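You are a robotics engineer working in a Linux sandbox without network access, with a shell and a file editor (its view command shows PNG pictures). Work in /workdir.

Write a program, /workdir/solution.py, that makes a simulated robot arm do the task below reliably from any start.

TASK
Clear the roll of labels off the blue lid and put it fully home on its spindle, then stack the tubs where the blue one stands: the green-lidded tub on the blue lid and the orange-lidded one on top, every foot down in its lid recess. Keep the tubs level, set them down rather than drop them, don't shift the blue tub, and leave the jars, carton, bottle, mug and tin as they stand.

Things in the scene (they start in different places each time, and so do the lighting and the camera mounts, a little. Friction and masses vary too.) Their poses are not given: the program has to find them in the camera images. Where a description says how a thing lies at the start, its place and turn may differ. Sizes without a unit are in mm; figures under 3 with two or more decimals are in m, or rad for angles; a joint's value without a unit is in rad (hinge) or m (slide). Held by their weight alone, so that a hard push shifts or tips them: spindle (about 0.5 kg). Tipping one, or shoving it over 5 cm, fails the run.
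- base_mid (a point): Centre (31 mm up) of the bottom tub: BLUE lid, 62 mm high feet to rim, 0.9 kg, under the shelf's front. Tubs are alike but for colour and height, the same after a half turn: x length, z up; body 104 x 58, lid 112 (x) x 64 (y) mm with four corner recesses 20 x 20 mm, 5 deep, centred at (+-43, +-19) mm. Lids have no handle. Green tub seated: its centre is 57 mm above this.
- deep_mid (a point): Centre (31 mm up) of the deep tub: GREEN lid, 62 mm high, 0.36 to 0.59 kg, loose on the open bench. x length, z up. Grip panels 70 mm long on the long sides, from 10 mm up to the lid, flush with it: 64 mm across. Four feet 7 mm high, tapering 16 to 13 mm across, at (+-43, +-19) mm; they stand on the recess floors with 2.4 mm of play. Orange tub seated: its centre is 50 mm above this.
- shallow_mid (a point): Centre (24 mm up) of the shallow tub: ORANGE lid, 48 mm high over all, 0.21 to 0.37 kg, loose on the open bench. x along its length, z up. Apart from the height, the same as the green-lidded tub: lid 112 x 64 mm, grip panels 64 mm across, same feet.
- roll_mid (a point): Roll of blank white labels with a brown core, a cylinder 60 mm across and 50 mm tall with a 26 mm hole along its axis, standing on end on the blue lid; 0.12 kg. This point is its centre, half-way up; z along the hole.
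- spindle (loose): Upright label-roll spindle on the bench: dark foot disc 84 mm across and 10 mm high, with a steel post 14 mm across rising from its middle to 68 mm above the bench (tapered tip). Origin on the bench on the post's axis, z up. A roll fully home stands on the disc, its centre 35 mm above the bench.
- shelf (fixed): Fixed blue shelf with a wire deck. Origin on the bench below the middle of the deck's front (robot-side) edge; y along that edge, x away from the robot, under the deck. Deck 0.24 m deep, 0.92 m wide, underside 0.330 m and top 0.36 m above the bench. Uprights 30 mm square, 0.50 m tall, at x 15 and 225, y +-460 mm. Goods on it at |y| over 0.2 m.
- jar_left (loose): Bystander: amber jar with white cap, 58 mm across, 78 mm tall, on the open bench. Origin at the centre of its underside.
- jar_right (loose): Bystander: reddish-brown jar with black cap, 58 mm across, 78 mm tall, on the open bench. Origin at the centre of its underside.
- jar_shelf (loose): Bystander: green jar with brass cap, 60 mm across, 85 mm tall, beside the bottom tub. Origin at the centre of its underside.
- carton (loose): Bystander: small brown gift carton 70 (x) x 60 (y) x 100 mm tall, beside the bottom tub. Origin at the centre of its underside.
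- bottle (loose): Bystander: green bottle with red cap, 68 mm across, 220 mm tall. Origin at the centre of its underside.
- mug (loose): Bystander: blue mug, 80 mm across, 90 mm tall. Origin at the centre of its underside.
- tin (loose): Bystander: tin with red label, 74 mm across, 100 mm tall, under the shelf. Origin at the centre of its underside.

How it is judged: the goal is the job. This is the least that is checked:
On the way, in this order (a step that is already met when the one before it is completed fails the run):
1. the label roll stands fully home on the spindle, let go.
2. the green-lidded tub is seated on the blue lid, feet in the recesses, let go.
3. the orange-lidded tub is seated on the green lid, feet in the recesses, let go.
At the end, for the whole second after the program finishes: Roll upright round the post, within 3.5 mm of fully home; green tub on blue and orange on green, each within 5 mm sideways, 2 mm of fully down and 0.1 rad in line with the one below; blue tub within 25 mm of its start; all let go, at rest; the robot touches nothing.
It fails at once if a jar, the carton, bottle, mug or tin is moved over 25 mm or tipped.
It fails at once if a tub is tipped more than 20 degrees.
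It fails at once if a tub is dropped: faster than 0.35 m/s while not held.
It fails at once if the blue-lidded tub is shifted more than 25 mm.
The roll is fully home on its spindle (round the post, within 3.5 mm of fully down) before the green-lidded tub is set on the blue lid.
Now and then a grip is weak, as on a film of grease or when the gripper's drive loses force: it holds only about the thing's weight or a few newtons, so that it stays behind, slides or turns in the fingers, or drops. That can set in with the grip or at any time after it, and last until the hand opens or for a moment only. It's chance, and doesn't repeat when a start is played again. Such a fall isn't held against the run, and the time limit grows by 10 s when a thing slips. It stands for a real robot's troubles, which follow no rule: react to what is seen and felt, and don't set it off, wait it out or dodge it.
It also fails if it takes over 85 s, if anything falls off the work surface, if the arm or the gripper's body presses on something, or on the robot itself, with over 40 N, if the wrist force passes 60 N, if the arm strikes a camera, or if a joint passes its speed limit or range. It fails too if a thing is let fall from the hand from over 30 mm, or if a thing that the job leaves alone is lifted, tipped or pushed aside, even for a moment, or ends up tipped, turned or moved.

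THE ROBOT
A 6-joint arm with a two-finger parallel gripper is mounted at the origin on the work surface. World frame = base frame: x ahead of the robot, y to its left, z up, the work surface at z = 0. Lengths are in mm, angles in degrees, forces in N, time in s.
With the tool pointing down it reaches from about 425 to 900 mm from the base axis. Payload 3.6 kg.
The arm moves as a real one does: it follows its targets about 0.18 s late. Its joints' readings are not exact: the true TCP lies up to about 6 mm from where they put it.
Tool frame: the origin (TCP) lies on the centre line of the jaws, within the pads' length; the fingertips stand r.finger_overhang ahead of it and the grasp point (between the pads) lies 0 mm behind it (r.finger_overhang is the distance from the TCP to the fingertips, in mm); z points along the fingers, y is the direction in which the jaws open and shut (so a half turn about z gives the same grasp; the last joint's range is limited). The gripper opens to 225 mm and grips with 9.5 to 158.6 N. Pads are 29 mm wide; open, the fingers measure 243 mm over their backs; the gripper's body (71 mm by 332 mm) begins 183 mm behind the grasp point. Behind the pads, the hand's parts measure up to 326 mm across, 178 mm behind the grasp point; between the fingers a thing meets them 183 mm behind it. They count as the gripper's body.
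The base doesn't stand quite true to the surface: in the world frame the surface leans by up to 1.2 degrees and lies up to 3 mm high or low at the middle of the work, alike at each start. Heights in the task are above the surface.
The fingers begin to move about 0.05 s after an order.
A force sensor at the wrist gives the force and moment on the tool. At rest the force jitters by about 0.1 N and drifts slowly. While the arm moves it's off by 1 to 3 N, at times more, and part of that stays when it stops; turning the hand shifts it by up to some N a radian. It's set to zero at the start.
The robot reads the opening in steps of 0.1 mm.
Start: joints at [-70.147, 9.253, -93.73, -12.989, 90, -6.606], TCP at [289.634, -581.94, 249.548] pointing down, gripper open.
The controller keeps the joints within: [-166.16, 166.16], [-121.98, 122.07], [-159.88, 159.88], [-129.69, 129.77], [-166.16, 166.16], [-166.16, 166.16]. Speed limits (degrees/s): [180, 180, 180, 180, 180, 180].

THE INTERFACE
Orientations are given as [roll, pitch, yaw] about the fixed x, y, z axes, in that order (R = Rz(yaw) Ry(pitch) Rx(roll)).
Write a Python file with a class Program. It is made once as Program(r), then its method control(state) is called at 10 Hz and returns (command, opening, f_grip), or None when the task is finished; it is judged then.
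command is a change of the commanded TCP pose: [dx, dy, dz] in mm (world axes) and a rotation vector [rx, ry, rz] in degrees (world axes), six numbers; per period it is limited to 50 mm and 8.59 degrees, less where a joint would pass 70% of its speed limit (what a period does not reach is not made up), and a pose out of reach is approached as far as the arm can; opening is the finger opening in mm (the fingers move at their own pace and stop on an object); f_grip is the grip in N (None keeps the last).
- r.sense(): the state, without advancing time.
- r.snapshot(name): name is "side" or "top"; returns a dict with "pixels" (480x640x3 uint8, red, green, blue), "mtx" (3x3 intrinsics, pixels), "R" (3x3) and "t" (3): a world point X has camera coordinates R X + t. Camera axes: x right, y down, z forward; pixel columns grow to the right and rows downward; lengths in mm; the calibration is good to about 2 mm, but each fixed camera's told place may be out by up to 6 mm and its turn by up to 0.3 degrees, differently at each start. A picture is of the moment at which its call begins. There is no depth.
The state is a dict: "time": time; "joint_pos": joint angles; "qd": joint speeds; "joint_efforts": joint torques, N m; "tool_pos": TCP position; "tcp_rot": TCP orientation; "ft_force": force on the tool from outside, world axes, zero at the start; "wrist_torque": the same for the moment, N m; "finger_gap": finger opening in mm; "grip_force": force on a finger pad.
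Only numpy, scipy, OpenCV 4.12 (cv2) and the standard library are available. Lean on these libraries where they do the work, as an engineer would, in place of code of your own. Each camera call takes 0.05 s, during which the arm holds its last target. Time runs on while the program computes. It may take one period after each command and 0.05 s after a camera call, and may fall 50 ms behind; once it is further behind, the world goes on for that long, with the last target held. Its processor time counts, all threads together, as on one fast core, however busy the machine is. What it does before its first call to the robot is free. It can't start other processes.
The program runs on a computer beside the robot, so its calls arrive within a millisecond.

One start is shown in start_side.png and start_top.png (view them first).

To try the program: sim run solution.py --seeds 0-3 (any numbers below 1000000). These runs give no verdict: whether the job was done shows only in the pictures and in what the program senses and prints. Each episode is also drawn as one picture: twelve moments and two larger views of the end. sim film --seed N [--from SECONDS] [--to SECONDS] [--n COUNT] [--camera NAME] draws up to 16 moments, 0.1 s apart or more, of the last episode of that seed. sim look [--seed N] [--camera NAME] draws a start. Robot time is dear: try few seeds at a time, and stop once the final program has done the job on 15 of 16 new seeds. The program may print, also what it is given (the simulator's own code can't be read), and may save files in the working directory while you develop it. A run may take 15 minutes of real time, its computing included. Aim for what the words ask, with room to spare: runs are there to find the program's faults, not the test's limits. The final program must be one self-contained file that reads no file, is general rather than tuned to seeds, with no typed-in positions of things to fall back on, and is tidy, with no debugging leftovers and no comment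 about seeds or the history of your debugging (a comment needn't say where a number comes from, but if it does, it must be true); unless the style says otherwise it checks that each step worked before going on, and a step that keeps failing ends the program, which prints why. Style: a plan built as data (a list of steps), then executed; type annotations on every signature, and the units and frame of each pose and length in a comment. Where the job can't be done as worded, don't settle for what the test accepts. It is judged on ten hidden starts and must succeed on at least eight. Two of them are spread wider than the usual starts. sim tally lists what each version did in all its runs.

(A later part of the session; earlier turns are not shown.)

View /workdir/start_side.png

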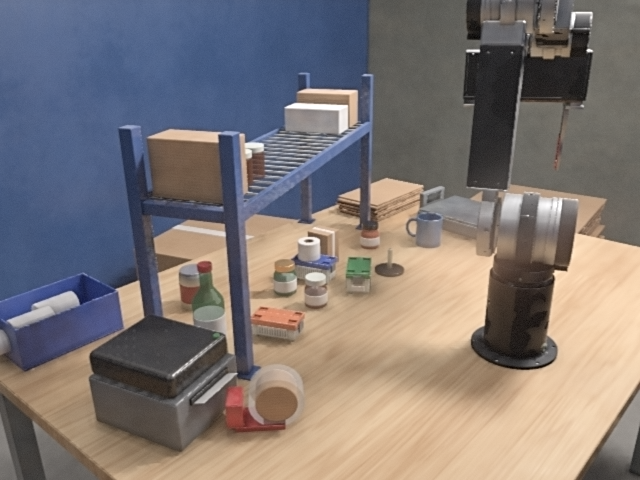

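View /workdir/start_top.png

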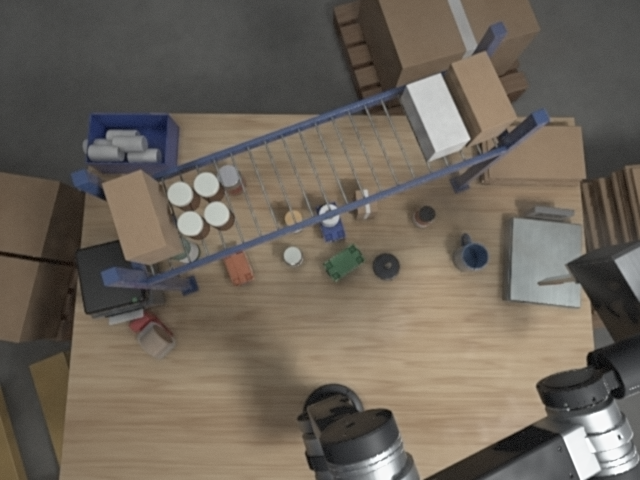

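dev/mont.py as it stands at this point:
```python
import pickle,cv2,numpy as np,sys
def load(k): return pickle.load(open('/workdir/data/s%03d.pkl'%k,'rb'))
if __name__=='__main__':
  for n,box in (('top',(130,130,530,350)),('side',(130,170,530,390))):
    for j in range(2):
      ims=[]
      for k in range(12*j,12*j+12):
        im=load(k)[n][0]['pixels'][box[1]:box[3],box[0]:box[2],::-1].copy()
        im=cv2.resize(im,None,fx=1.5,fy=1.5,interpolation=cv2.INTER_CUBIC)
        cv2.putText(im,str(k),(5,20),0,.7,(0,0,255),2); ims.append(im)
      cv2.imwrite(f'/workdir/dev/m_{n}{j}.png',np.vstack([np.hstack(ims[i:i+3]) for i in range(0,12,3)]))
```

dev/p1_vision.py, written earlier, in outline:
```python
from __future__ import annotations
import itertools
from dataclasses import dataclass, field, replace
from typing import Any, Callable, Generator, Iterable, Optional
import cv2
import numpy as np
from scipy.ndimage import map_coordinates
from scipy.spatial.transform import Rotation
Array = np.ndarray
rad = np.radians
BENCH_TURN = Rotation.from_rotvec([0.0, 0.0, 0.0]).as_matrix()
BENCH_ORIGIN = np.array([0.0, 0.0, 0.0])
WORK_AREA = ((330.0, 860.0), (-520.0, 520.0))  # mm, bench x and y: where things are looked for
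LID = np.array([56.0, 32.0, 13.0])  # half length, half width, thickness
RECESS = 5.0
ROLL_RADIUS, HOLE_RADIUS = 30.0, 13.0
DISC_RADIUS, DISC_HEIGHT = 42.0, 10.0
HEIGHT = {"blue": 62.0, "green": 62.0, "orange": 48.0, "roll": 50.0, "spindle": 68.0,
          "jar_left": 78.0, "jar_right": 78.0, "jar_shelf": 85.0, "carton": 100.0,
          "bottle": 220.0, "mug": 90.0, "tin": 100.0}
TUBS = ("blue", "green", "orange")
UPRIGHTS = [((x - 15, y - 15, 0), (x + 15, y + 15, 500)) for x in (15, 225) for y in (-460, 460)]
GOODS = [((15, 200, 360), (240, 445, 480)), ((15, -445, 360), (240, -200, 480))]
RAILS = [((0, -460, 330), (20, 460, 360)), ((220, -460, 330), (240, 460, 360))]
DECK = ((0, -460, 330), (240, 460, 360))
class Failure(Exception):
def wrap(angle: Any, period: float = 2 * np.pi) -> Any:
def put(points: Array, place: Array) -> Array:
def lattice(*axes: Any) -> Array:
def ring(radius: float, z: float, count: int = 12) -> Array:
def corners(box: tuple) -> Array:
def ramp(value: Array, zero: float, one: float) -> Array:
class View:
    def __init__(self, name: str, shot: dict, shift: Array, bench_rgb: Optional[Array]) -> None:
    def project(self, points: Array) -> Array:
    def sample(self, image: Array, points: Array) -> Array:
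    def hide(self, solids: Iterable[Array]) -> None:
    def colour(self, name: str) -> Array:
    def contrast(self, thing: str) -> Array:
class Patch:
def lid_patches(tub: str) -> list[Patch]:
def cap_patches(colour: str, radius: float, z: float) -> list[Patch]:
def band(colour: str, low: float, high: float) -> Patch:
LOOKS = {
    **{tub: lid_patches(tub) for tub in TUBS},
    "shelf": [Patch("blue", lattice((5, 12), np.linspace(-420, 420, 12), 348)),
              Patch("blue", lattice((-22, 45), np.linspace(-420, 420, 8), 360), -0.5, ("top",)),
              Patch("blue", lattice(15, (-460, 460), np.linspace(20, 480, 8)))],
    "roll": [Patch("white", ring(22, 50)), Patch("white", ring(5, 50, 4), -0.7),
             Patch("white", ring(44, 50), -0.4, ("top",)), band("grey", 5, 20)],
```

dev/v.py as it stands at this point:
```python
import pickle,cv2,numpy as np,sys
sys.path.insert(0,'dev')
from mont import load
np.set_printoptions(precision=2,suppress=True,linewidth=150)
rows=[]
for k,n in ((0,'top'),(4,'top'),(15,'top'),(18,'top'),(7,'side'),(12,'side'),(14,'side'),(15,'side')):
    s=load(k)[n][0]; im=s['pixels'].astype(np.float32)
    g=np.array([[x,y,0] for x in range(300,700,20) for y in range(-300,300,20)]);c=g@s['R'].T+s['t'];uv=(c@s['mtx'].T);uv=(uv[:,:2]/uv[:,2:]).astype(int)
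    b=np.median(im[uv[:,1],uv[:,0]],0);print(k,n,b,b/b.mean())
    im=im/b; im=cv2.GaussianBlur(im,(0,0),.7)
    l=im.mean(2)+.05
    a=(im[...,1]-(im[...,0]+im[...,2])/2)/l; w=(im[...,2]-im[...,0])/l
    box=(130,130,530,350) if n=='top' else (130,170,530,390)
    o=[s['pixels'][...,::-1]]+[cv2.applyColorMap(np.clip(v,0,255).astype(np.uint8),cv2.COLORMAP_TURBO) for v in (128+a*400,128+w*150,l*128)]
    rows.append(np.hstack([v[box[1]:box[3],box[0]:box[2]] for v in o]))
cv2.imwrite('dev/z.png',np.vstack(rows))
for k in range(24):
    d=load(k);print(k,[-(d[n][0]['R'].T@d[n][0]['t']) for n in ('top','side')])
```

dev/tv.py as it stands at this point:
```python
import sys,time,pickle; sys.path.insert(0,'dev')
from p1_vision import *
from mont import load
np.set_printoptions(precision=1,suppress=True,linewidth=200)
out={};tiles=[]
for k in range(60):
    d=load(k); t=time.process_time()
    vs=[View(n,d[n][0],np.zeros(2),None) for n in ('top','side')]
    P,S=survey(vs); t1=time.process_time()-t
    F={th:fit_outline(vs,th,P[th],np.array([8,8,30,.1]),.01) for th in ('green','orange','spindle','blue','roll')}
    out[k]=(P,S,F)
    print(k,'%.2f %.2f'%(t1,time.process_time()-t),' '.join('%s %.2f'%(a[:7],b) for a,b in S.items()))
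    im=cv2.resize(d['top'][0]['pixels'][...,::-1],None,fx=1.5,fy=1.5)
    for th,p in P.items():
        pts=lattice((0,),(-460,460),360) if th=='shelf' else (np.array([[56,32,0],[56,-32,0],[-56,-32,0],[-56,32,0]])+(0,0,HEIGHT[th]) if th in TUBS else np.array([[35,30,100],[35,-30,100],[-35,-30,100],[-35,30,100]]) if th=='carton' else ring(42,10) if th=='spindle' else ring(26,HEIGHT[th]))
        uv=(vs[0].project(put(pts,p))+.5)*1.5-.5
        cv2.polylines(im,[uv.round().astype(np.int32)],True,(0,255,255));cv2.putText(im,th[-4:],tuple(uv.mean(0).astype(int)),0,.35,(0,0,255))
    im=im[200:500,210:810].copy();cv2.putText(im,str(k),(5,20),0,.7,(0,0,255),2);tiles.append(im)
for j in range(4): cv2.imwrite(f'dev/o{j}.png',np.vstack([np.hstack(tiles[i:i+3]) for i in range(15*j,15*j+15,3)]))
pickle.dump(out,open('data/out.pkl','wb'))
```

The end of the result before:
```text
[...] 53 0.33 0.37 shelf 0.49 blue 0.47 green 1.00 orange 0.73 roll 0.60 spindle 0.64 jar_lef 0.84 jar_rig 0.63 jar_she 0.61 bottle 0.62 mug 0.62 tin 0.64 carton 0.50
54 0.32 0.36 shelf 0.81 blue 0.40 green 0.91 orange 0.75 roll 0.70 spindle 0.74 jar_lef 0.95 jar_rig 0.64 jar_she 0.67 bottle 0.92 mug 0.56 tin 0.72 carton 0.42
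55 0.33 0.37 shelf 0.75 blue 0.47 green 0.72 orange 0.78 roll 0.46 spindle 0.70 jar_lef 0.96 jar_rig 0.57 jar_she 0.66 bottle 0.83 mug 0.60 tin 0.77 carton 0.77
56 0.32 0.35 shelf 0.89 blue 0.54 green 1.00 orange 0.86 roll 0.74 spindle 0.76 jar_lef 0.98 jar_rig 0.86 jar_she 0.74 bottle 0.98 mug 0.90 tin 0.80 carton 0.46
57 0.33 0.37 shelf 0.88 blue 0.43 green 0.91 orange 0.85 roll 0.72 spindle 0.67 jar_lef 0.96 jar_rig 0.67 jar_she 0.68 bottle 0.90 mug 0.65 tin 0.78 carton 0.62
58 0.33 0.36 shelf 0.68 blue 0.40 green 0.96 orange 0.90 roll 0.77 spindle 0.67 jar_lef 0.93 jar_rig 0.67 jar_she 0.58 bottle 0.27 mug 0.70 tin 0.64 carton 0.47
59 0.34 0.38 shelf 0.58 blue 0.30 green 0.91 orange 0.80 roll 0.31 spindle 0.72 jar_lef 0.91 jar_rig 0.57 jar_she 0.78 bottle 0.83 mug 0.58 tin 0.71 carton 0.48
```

View /workdir/dev/o2.png

```bash
cd /workdir; cat > dev/v.py <<'E'
import pickle,cv2,numpy as np,sys
sys.path.insert(0,'dev')
from mont import load
ims=[]
for k in (21,25,30,34,37,39,41,47,58,45,59,44):
    im=cv2.resize(load(k)['side'][0]['pixels'][170:390,130:530,::-1],None,fx=1.5,fy=1.5);cv2.putText(im,str(k),(5,20),0,.7,(0,0,255),2); ims.append(im)
cv2.imwrite('dev/z.png',np.vstack([np.hstack(ims[i:i+3]) for i in range(0,12,3)]))
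from p1_vision import *
np.set_printoptions(precision=1,suppress=True,linewidth=200)
o=pickle.load(open('data/out.pkl','rb'));A=[]
for k,(P,S,F) in o.items():
    print(k,*[(th[0],F[th].place[:3],round(F[th].support['top'],1),round(F[th].support['side'],1)) for th in F if th!='roll'])
    A+=[F[th].place[:3] for th in ('green','orange','spindle') if min(F[th].support.values())>.5]
A=np.array(A);M=np.c_[A[:,:2],np.ones(len(A))];c=np.linalg.lstsq(M,A[:,2])[0];print(len(A),c*[1e3,1e3,1],np.std(M@c-A[:,2]))
E
python3 dev/v.py
```

View /workdir/dev/z.png

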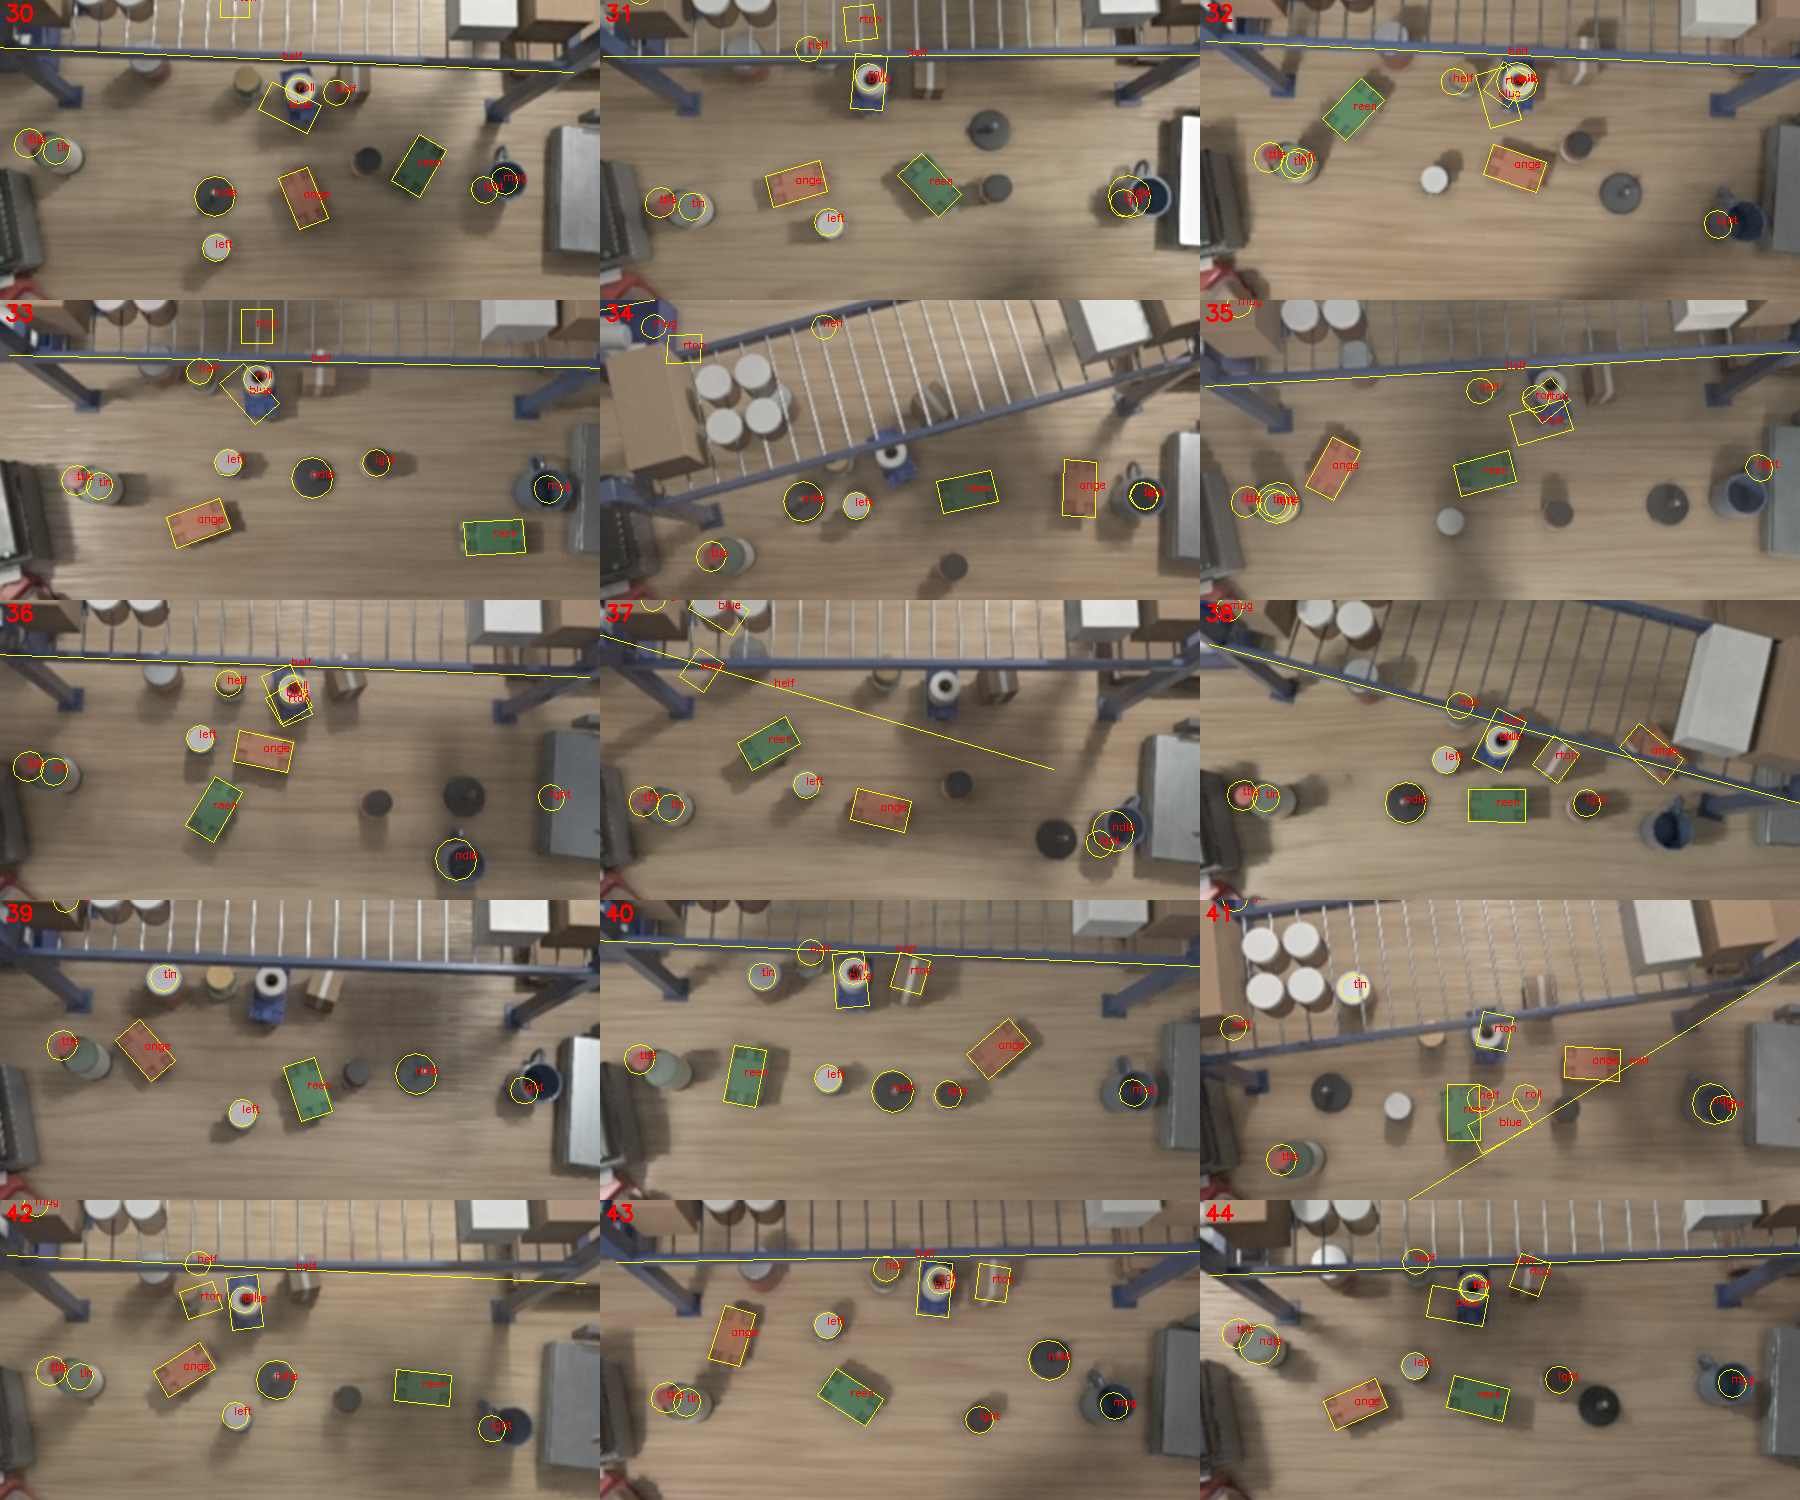

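```text
0 ('g', array([457.5, -42.5, -14.4]), 0.8, 0.5) ('o', array([ 431.2, -166.2,  -16.8]), 0.6, 0.3) ('s', array([468.7, 197.9,  -2.1]), 0.3, 0.3) ('b', array([624.4,  83.7,   0.7]), 0.1, 0.0)
1 ('g', array([437.7, 284.1,  -1.8]), 0.6, 0.4) ('o', array([ 532.2, -296.4,   -4.2]), 0.8, 0.5) ('s', array([516.7, 484.8,   3.5]), 0.4, 0.0) ('b', array([642.6,  39.6,   2.3]), 0.0, 0.2)
2 ('g', array([474.1, 408.9,   1.5]), 1.0, 0.3) ('o', array([ 512.1, -280.2,   -8. ]), 0.7, 0.8) ('s', array([484.6,  18.5,   7. ]), 0.4, 0.3) ('b', array([673.2,  32.5,   0.8]), 0.2, 0.5)
3 ('g', array([ 471.2, -263.3,    6.5]), 0.5, 0.3) ('o', array([528.7, 390.9,   3.7]), 0.9, 0.6) ('s', array([638.5, -15.9,  -1.8]), 0.2, 0.1) ('b', array([633.4, -12.9,   0.8]), 0.0, 0.4)
4 ('g', array([517.1, 360.4,   5.3]), 0.7, 0.4) ('o', array([484.6, 125.3,  -2.4]), 0.9, 0.8) ('s', array([ 504. , -202.3,    7. ]), 0.3, 0.4) ('b', array([649.4, -12.1,  -2. ]), 0.0, 0.2)
5 ('g', array([421.8,  79.3,  -4.9]), 0.7, 0.5) ('o', array([ 581. , -192.1,  -12.8]), 0.7, 0.8) ('s', array([456.2, 363.2,   2.3]), 0.0, 0.3) ('b', array([ 865.4, -200.6,    6.7]), 0.0, 0.4)
6 ('g', array([538.7,  44.7,   2.1]), 0.9, 0.5) ('o', array([715.3, 264.6,   4.4]), 0.0, 0.4) ('s', array([ 367.8, -447.7,   13.6]), 0.6, 0.1) ('b', array([676.7,  18.7,   3.1]), 0.3, 0.3)
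7 ('g', array([ 430.7, -112.4,   -0.2]), 0.7, 0.5) ('o', array([ 520.3, -243. ,   -4.2]), 0.6, 0.5) ('s', array([474.6, 490.2,  -1.3]), 0.2, 0.0) ('b', array([663.1,   3.2,   3.6]), 0.3, 0.3)
8 ('g', array([ 568.7, -318.6,   -6.6]), 0.7, 0.4) ('o', array([519.4, 184. ,  -7.8]), 0.3, 0.4) ('s', array([707.7,  94.3,  -4.5]), 0.2, 0.0) ('b', array([656.7, 119.1,   1.2]), 0.1, 0.2)
9 ('g', array([485. , 355.1, -14.8]), 0.9, 0.5) ('o', array([485.4,  35.8,  -2.1]), 0.5, 0.1) ('s', array([478.6, 513.4,   0.7]), 0.3, 0.0) ('b', array([647.6, 117.5,   4.9]), 0.0, 0.2)
10 ('g', array([483.3,  15.5,   2.2]), 0.7, 0.4) ('o', array([450.3, 237.2,  -4.2]), 0.7, 0.6) ('s', array([ 477.3, -446.6,    3.1]), 0.2, 0.2) ('b', array([637. , 114. ,  -3.4]), 0.2, 0.1)
11 ('g', array([ 484.3, -215. ,   -2. ]), 0.9, 0.6) ('o', array([454. ,  65.7,   3.2]), 0.3, 0.6) ('s', array([362.3, 222.9,  -3.4]), 0.2, 0.2) ('b', array([589.7,  -1.3,   3.3]), 0.4, 0.4)
12 ('g', array([565.6, 229. ,  -1.2]), 0.7, 0.4) ('o', array([ 480.3, -339.4,  -12.7]), 0.6, 0.6) ('s', array([690.7, -90.8,   2.3]), 0.2, 0.2) ('b', array([667.7, -75.5,  -4.3]), 0.1, 0.3)
13 ('g', array([ 507.5, -174.7,   -2.3]), 0.8, 0.1) ('o', array([427.5,  71.7,  -4. ]), 0.2, 0.5) ('s', array([504.8, 313.3,   1. ]), 0.4, 0.2) ('b', array([526.5, 156.1,   0.5]), 0.4, 0.2)
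14 ('g', array([ 472.7, -173.3,   -2.5]), 0.7, 0.5) ('o', array([489.6,   5.8,  -0.7]), 0.5, 0.7) ('s', array([419.5, 351. ,  -1. ]), 0.3, 0.3) ('b', array([675.1,  13.9,   1.8]), 0.2, 0.5)
15 ('g', array([587.8, 289. ,  -2.3]), 0.3, 0.4) ('o', array([ 452.7, -222.8,   -8.4]), 0.5, 0.4) ('s', array([450.2,  68. ,   0.4]), 0.4, 0.4) ('b', array([536.8, -40. ,  11.3]), 0.0, 0.7)
16 ('g', array([448. , 331.6,   5.6]), 0.7, 0.5) ('o', array([421.6,  48.2,  -1. ]), 0.4, 0.4) ('s', array([ 670.4, -112.6,    5.6]), 0.2, 0.3) ('b', array([ 665. , -103.4,    2.1]), 0.3, 0.3)
17 ('g', array([521.2, 227.7,   1.5]), 0.9, 0.7) ('o', array([437.8,  62.2,   0.6]), 0.4, 0.5) ('s', array([ 408. , -280.1,   -6.8]), 0.2, 0.2) ('b', array([648.5, -20.2,   6.2]), 0.1, 0.2)
18 ('g', array([467.7,  44.4,   4. ]), 0.8, 0.6) ('o', array([ 480.7, -218. ,   -2.9]), 0.3, 0.5) ('s', array([557.4, 401.4,  -3.1]), 0.4, 0.0) ('b', array([588.4, 139.4,   4.9]), 0.3, 0.1)
19 ('g', array([ 505.7, -211.1,  -11.3]), 0.9, 0.6) ('o', array([467.6,  -5.1,  -8.5]), 0.8, 0.9) ('s', array([425.6, 460.3,  -7.1]), 0.5, 0.0) ('b', array([655. ,  50.9,   0.5]), 0.1, 0.2)
20 ('g', array([ 490.3, -334.3,   -5.7]), 0.7, 0.4) ('o', array([444.9, -95.4,  -2.5]), 0.5, 0.8) ('s', array([598. , 299.6,  -0.2]), 0.3, 0.2) ('b', array([634.3, -81.6,   4.2]), 0.4, 0.1)
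21 ('g', array([402.6, 108.7,   0. ]), 0.0, 0.4) ('o', array([ 411.1, -227. ,    2.1]), 0.1, 0.1) ('s', array([525.9, 479.9,   0.8]), 0.1, 0.0) ('b', array([ 436.4, -402.1,    8.4]), 0.1, 0.2)
22 ('g', array([488.5, 202.9,  -1.2]), 0.6, 0.4) ('o', array([507.6, -44.4,  -4.6]), 0.6, 0.8) ('s', array([675.4,  76.5,   9.9]), 0.1, 0.2) ('b', array([659.9,  81.6,  -1. ]), 0.2, 0.4)
23 ('g', array([600.4, 247.6,  -2.9]), 0.8, 0.4) ('o', array([ 503.2, -379. ,  -14.9]), 0.8, 0.5) ('s', array([527.7, -28.7,  -0.9]), 0.4, 0.2) ('b', array([624.6,  66.5,  -1.5]), 0.1, 0.1)
24 ('g', array([461.8, 110.3,   4.9]), 0.6, 0.7) ('o', array([399.4, 373.7,   7.1]), 0.6, 0.7) ('s', array([ 428.5, -432.4,    4.3]), 0.1, 0.3) ('b', array([663.2,  15.4,   3.2]), 0.7, 0.1)
25 ('g', array([ 446.3, -356.6,   -5.5]), 0.5, 0.5) ('o', array([535.5,  61.7,  -0.2]), 0.4, 0.4) ('s', array([517.7, 375.8,  -4.8]), 0.3, 0.2) ('b', array([ 714.6, -104.6,    2.2]), 0.1, 0.1)
26 ('g', array([ 482. , -314.3,   -5.8]), 0.4, 0.2) ('o', array([500.9,  35.7,  -6.3]), 0.4, 0.2) ('s', array([629. , 250.7,  -1.1]), 0.1, 0.4) ('b', array([659. ,  51.3,  -3.1]), 0.3, 0.4)
27 ('g', array([ 510.1, -113.8,   -4.5]), 0.6, 0.4) ('o', array([ 601.4, -297.5,   -2.5]), 0.8, 0.7) ('s', array([483.1, 320.4,  -0.6]), 0.3, 0.2) ('b', array([666.3,  -3.1,   2.1]), 0.2, 0.4)
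28 ('g', array([ 383.2, -374.5,  -23.9]), 0.6, 0.2) ('o', array([ 468.8, -108.2,  -15.2]), 0.5, 0.2) ('s', array([408.7, 243.7,  -5.7]), 0.4, 0.4) ('b', array([612.1, -59.8,   2.3]), 0.0, 0.2)
29 ('g', array([548.2, 396.5,   1.3]), 0.5, 0.3) ('o', array([492.7, -58.3,   6.7]), 0.6, 0.1) ('s', array([422.4, 458.8,   4.1]), 0.4, 0.0) ('b', array([ 657.5, -110.9,    1.5]), 0.5, 0.5)
30 ('g', array([ 511.8, -245. ,   -7.1]), 0.7, 0.5) ('o', array([454.9, -11.7,  -6. ]), 0.5, 0.6) ('s', array([459.6, 174. ,   3.6]), 0.1, 0.4) ('b', array([643.2,  12.8,  -4.3]), 0.2, 0.1)
31 ('g', array([460.3, -50.6,  -2.4]), 0.6, 0.4) ('o', array([463.5, 212.7,   2.5]), 0.8, 0.0) ('s', array([ 441.9, -451.6,    0.8]), 0.1, 0.2) ('b', array([663.2,  67.7,  -3. ]), 0.4, 0.5)
32 ('g', array([605.9, 296.9,  16.9]), 0.6, 0.4) ('o', array([495.7, -27. ,  -6.6]), 0.5, 0.1) ('s', array([680.8, -24.6,   5.5]), 0.2, 0.2) ('b', array([637.4,   5.9,   1. ]), 0.1, 0.2)
33 ('g', array([ 374.2, -347.3,   -6.6]), 0.6, 0.5) ('o', array([400.7, 226. ,  -2.1]), 0.5, 0.7) ('s', array([489.7,   2.4,   7.1]), 0.3, 0.3) ('b', array([657.2, 122.3,  -1.2]), 0.1, 0.2)
34 ('g', array([ 479.1, -121.9,  -10. ]), 0.8, 0.5) ('o', array([ 486.7, -349.8,   -8.2]), 0.8, 0.7) ('s', array([469.3, 214.6,  -2.5]), 0.3, 0.2) ('b', array([958.7, 368.5,  -3.7]), 0.0, 0.0)
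35 ('g', array([513.8,  29.2, -13.4]), 0.6, 0.5) ('o', array([528.1, 338.5,   3.1]), 0.6, 0.3) ('s', array([462.8, 460. , -10.8]), 0.2, 0.1) ('b', array([609.1, -89. ,  -2.1]), 0.1, 0.0)
36 ('g', array([425.2, 140.7,  -1.6]), 0.7, 0.5) ('o', array([541.3,  45. ,  -0.2]), 0.4, 0.5) ('s', array([ 326.9, -356.4,   -4.8]), 0.2, 0.4) ('b', array([658.1,  -0.9,  -0.4]), 0.2, 0.3)
37 ('g', array([570.5, 248.5,  -5. ]), 0.8, 0.1) ('o', array([440.9,  16.7,  -9.7]), 0.5, 0.5) ('s', array([ 405.2, -464.3,   -6.3]), 0.2, 0.2) ('b', array([857.6, 364.3,   3.5]), 0.2, 0.1)
38 ('g', array([437.8,  -1.3,   2. ]), 0.7, 0.4) ('o', array([ 538.6, -316.3,    1.6]), 0.1, 0.7) ('s', array([452.1, 189.4,  -5.8]), 0.4, 0.2) ('b', array([566.8, -13.2,   0.8]), 0.5, 0.3)
39 ('g', array([477.7, -23.3,   2.3]), 0.5, 0.6) ('o', array([554.1, 305.8,   4.4]), 0.6, 0.3) ('s', array([ 520.4, -242.5,    7.5]), 0.4, 0.3) ('b', array([1092.6,  272.9,   -2.8]), 0.0, 0.1)
40 ('g', array([483.2, 302.2,  -0.2]), 0.8, 0.5) ('o', array([ 537. , -200.7,   -4.8]), 0.5, 0.5) ('s', array([455. ,  13.4,   7.6]), 0.2, 0.3) ('b', array([674.8,  89.9,   1.1]), 0.5, 0.3)
41 ('g', array([415.1,  57.3,   2.9]), 0.0, 0.3) ('o', array([ 509.8, -201.4,    7.9]), 0.4, 0.3) ('s', array([ 424.6, -461.5,   -0.1]), 0.5, 0.3) ('b', array([388.2, -11.8,   9.7]), 0.0, 0.0)
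42 ('g', array([ 492.2, -275. ,   -0.5]), 0.5, 0.4) ('o', array([524.8, 208.7,  -0.9]), 0.8, 0.1) ('s', array([513.1,  20.7,  -1. ]), 0.3, 0.2) ('b', array([669. ,  87.1,  -2.1]), 0.5, 0.5)
43 ('g', array([445.3,  88.5,  -0. ]), 0.4, 0.6) ('o', array([565. , 331.6,   7. ]), 0.8, 0.1) ('s', array([ 531.5, -317.8,  -10.4]), 0.3, 0.4) ('b', array([665. , -77.5,   6.3]), 0.3, 0.5)
44 ('g', array([453.3,  42.4,  -0.6]), 0.8, 0.6) ('o', array([441.2, 287.7,   0.9]), 0.4, 0.8) ('s', array([561.9, 500. ,  -0.7]), 0.1, 0.0) ('b', array([632.7,  84.3,   3.8]), 0.2, 0.2)
45 ('g', array([ 560.2, -299.6,   -8.3]), 0.6, 0.7) ('o', array([430.9, -79.2,  -7.1]), 0.8, 0.8) ('s', array([ 419.1, -454.1,   -8.1]), 0.2, 0.4) ('b', array([ 872. , -221.1,    6.3]), 0.0, 0.4)
46 ('g', array([432.2, -29.9,  -7.7]), 0.7, 0.5) ('o', array([496.2, 259.6,  -2.1]), 0.5, 0.6) ('s', array([538.9,  49.1,  -3.9]), 0.0, 0.2) ('b', array([563.6,  64.8,  -4.7]), 0.0, 0.2)
47 ('g', array([503.9, 269.3,  -6.3]), 0.1, 0.5) ('o', array([560.2,  69.6,  -7.3]), 0.3, 0.4) ('s', array([ 380.7, -417.3,   -7.9]), 0.2, 0.3) ('b', array([ 380.2, -398.9,    3.1]), 0.1, 0.1)
48 ('g', array([ 461.4, -387.3,   -5.1]), 0.6, 0.5) ('o', array([377.1, 351.6,  -3.9]), 0.5, 0.7) ('s', array([471.9, -20.1,   3.7]), 0.4, 0.4) ('b', array([539.6, 126.6,   1.9]), 0.0, 0.2)
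49 ('g', array([442.2, -66.9,  -7.6]), 0.7, 0.5) ('o', array([ 496.7, -281.5,   -6.7]), 0.5, 0.5) ('s', array([352.4, 245.5,   1.5]), 0.3, 0.3) ('b', array([547.4,  57.7,   4.4]), 0.0, 0.2)
50 ('g', array([ 395.8, -397.4,    1.2]), 0.4, 0.3) ('o', array([446.2, -16.2,  -7. ]), 0.5, 0.6) ('s', array([ 317. , -297.5,   -6.3]), 0.1, 0.3) ('b', array([571.7, -51.3,   5.7]), 0.0, 0.1)
51 ('g', array([414.2, 344.3,  -1.7]), 0.6, 0.5) ('o', array([512.4, -79.5,  -7.9]), 0.8, 0.8) ('s', array([ 464.3, -290.1,   -0.1]), 0.3, 0.3) ('b', array([656.6, -43.5,   1.1]), 0.1, 0.2)
52 ('g', array([502.6, 288.8,   2.3]), 0.7, 0.5) ('o', array([ 505.2, -259.4,   -1.8]), 0.9, 0.7) ('s', array([ 425.8, -126.4,    7.7]), 0.3, 0.3) ('b', array([675.6,  87.8,   6.6]), 0.2, 0.5)
53 ('g', array([398.6, 388.9,   0.1]), 0.8, 0.4) ('o', array([438.3,  -6.7,  -3. ]), 0.6, 0.5) ('s', array([ 443.1, -407.8,   -0.5]), 0.0, 0.3) ('b', array([540.8,  60.3,   0.5]), 0.0, 0.2)
54 ('g', array([451.6, -58.5,  -0.6]), 0.8, 0.4) ('o', array([ 393.1, -248.6,   -8.1]), 0.7, 0.6) ('s', array([399.5, 289. ,   0.9]), 0.4, 0.1) ('b', array([561.1,  46.5,   0. ]), 0.0, 0.2)
55 ('g', array([471.7, -68.7,  -9.5]), 0.5, 0.1) ('o', array([ 370.5, -239.2,   -4.3]), 0.9, 0.4) ('s', array([512.3, 437.8,   0.4]), 0.2, 0.0) ('b', array([600.2,   5.5,  -0.7]), 0.2, 0.4)
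56 ('g', array([548. , 223.2,   5. ]), 0.7, 0.6) ('o', array([ 576.1, -364.7,    2.1]), 0.9, 0.7) ('s', array([686.3, -79.5,  -3.7]), 0.3, 0.1) ('b', array([670.6, -69.3,   7.7]), 0.2, 0.4)
57 ('g', array([596.6, 284.6,  -2. ]), 0.8, 0.5) ('o', array([455. ,  93.4,  -6.3]), 0.5, 0.8) ('s', array([ 537.1, -270.4,    0.5]), 0.3, 0.1) ('b', array([645.2, -59.5,   3.5]), 0.0, 0.1)
58 ('g', array([442.5, 356. ,  -2.1]), 0.6, 0.4) ('o', array([ 456. , -362.3,   -8.3]), 0.7, 0.4) ('s', array([ 371.5, -443. ,   -5.7]), 0.1, 0.2) ('b', array([573.9, -41.5,  -5.9]), 0.2, 0.3)
59 ('g', array([439. , 110.2,  -0.6]), 0.7, 0.5) ('o', array([ 401.7, -210. ,  -10.1]), 0.8, 0.7) ('s', array([ 394.3, -460.7,    1.7]), 0.7, 0.0) ('b', array([535.1,   9.7,  -0. ]), 0.0, 0.2)
38 [ 17.2  14.4 -11.2] 4.087139983432058
```

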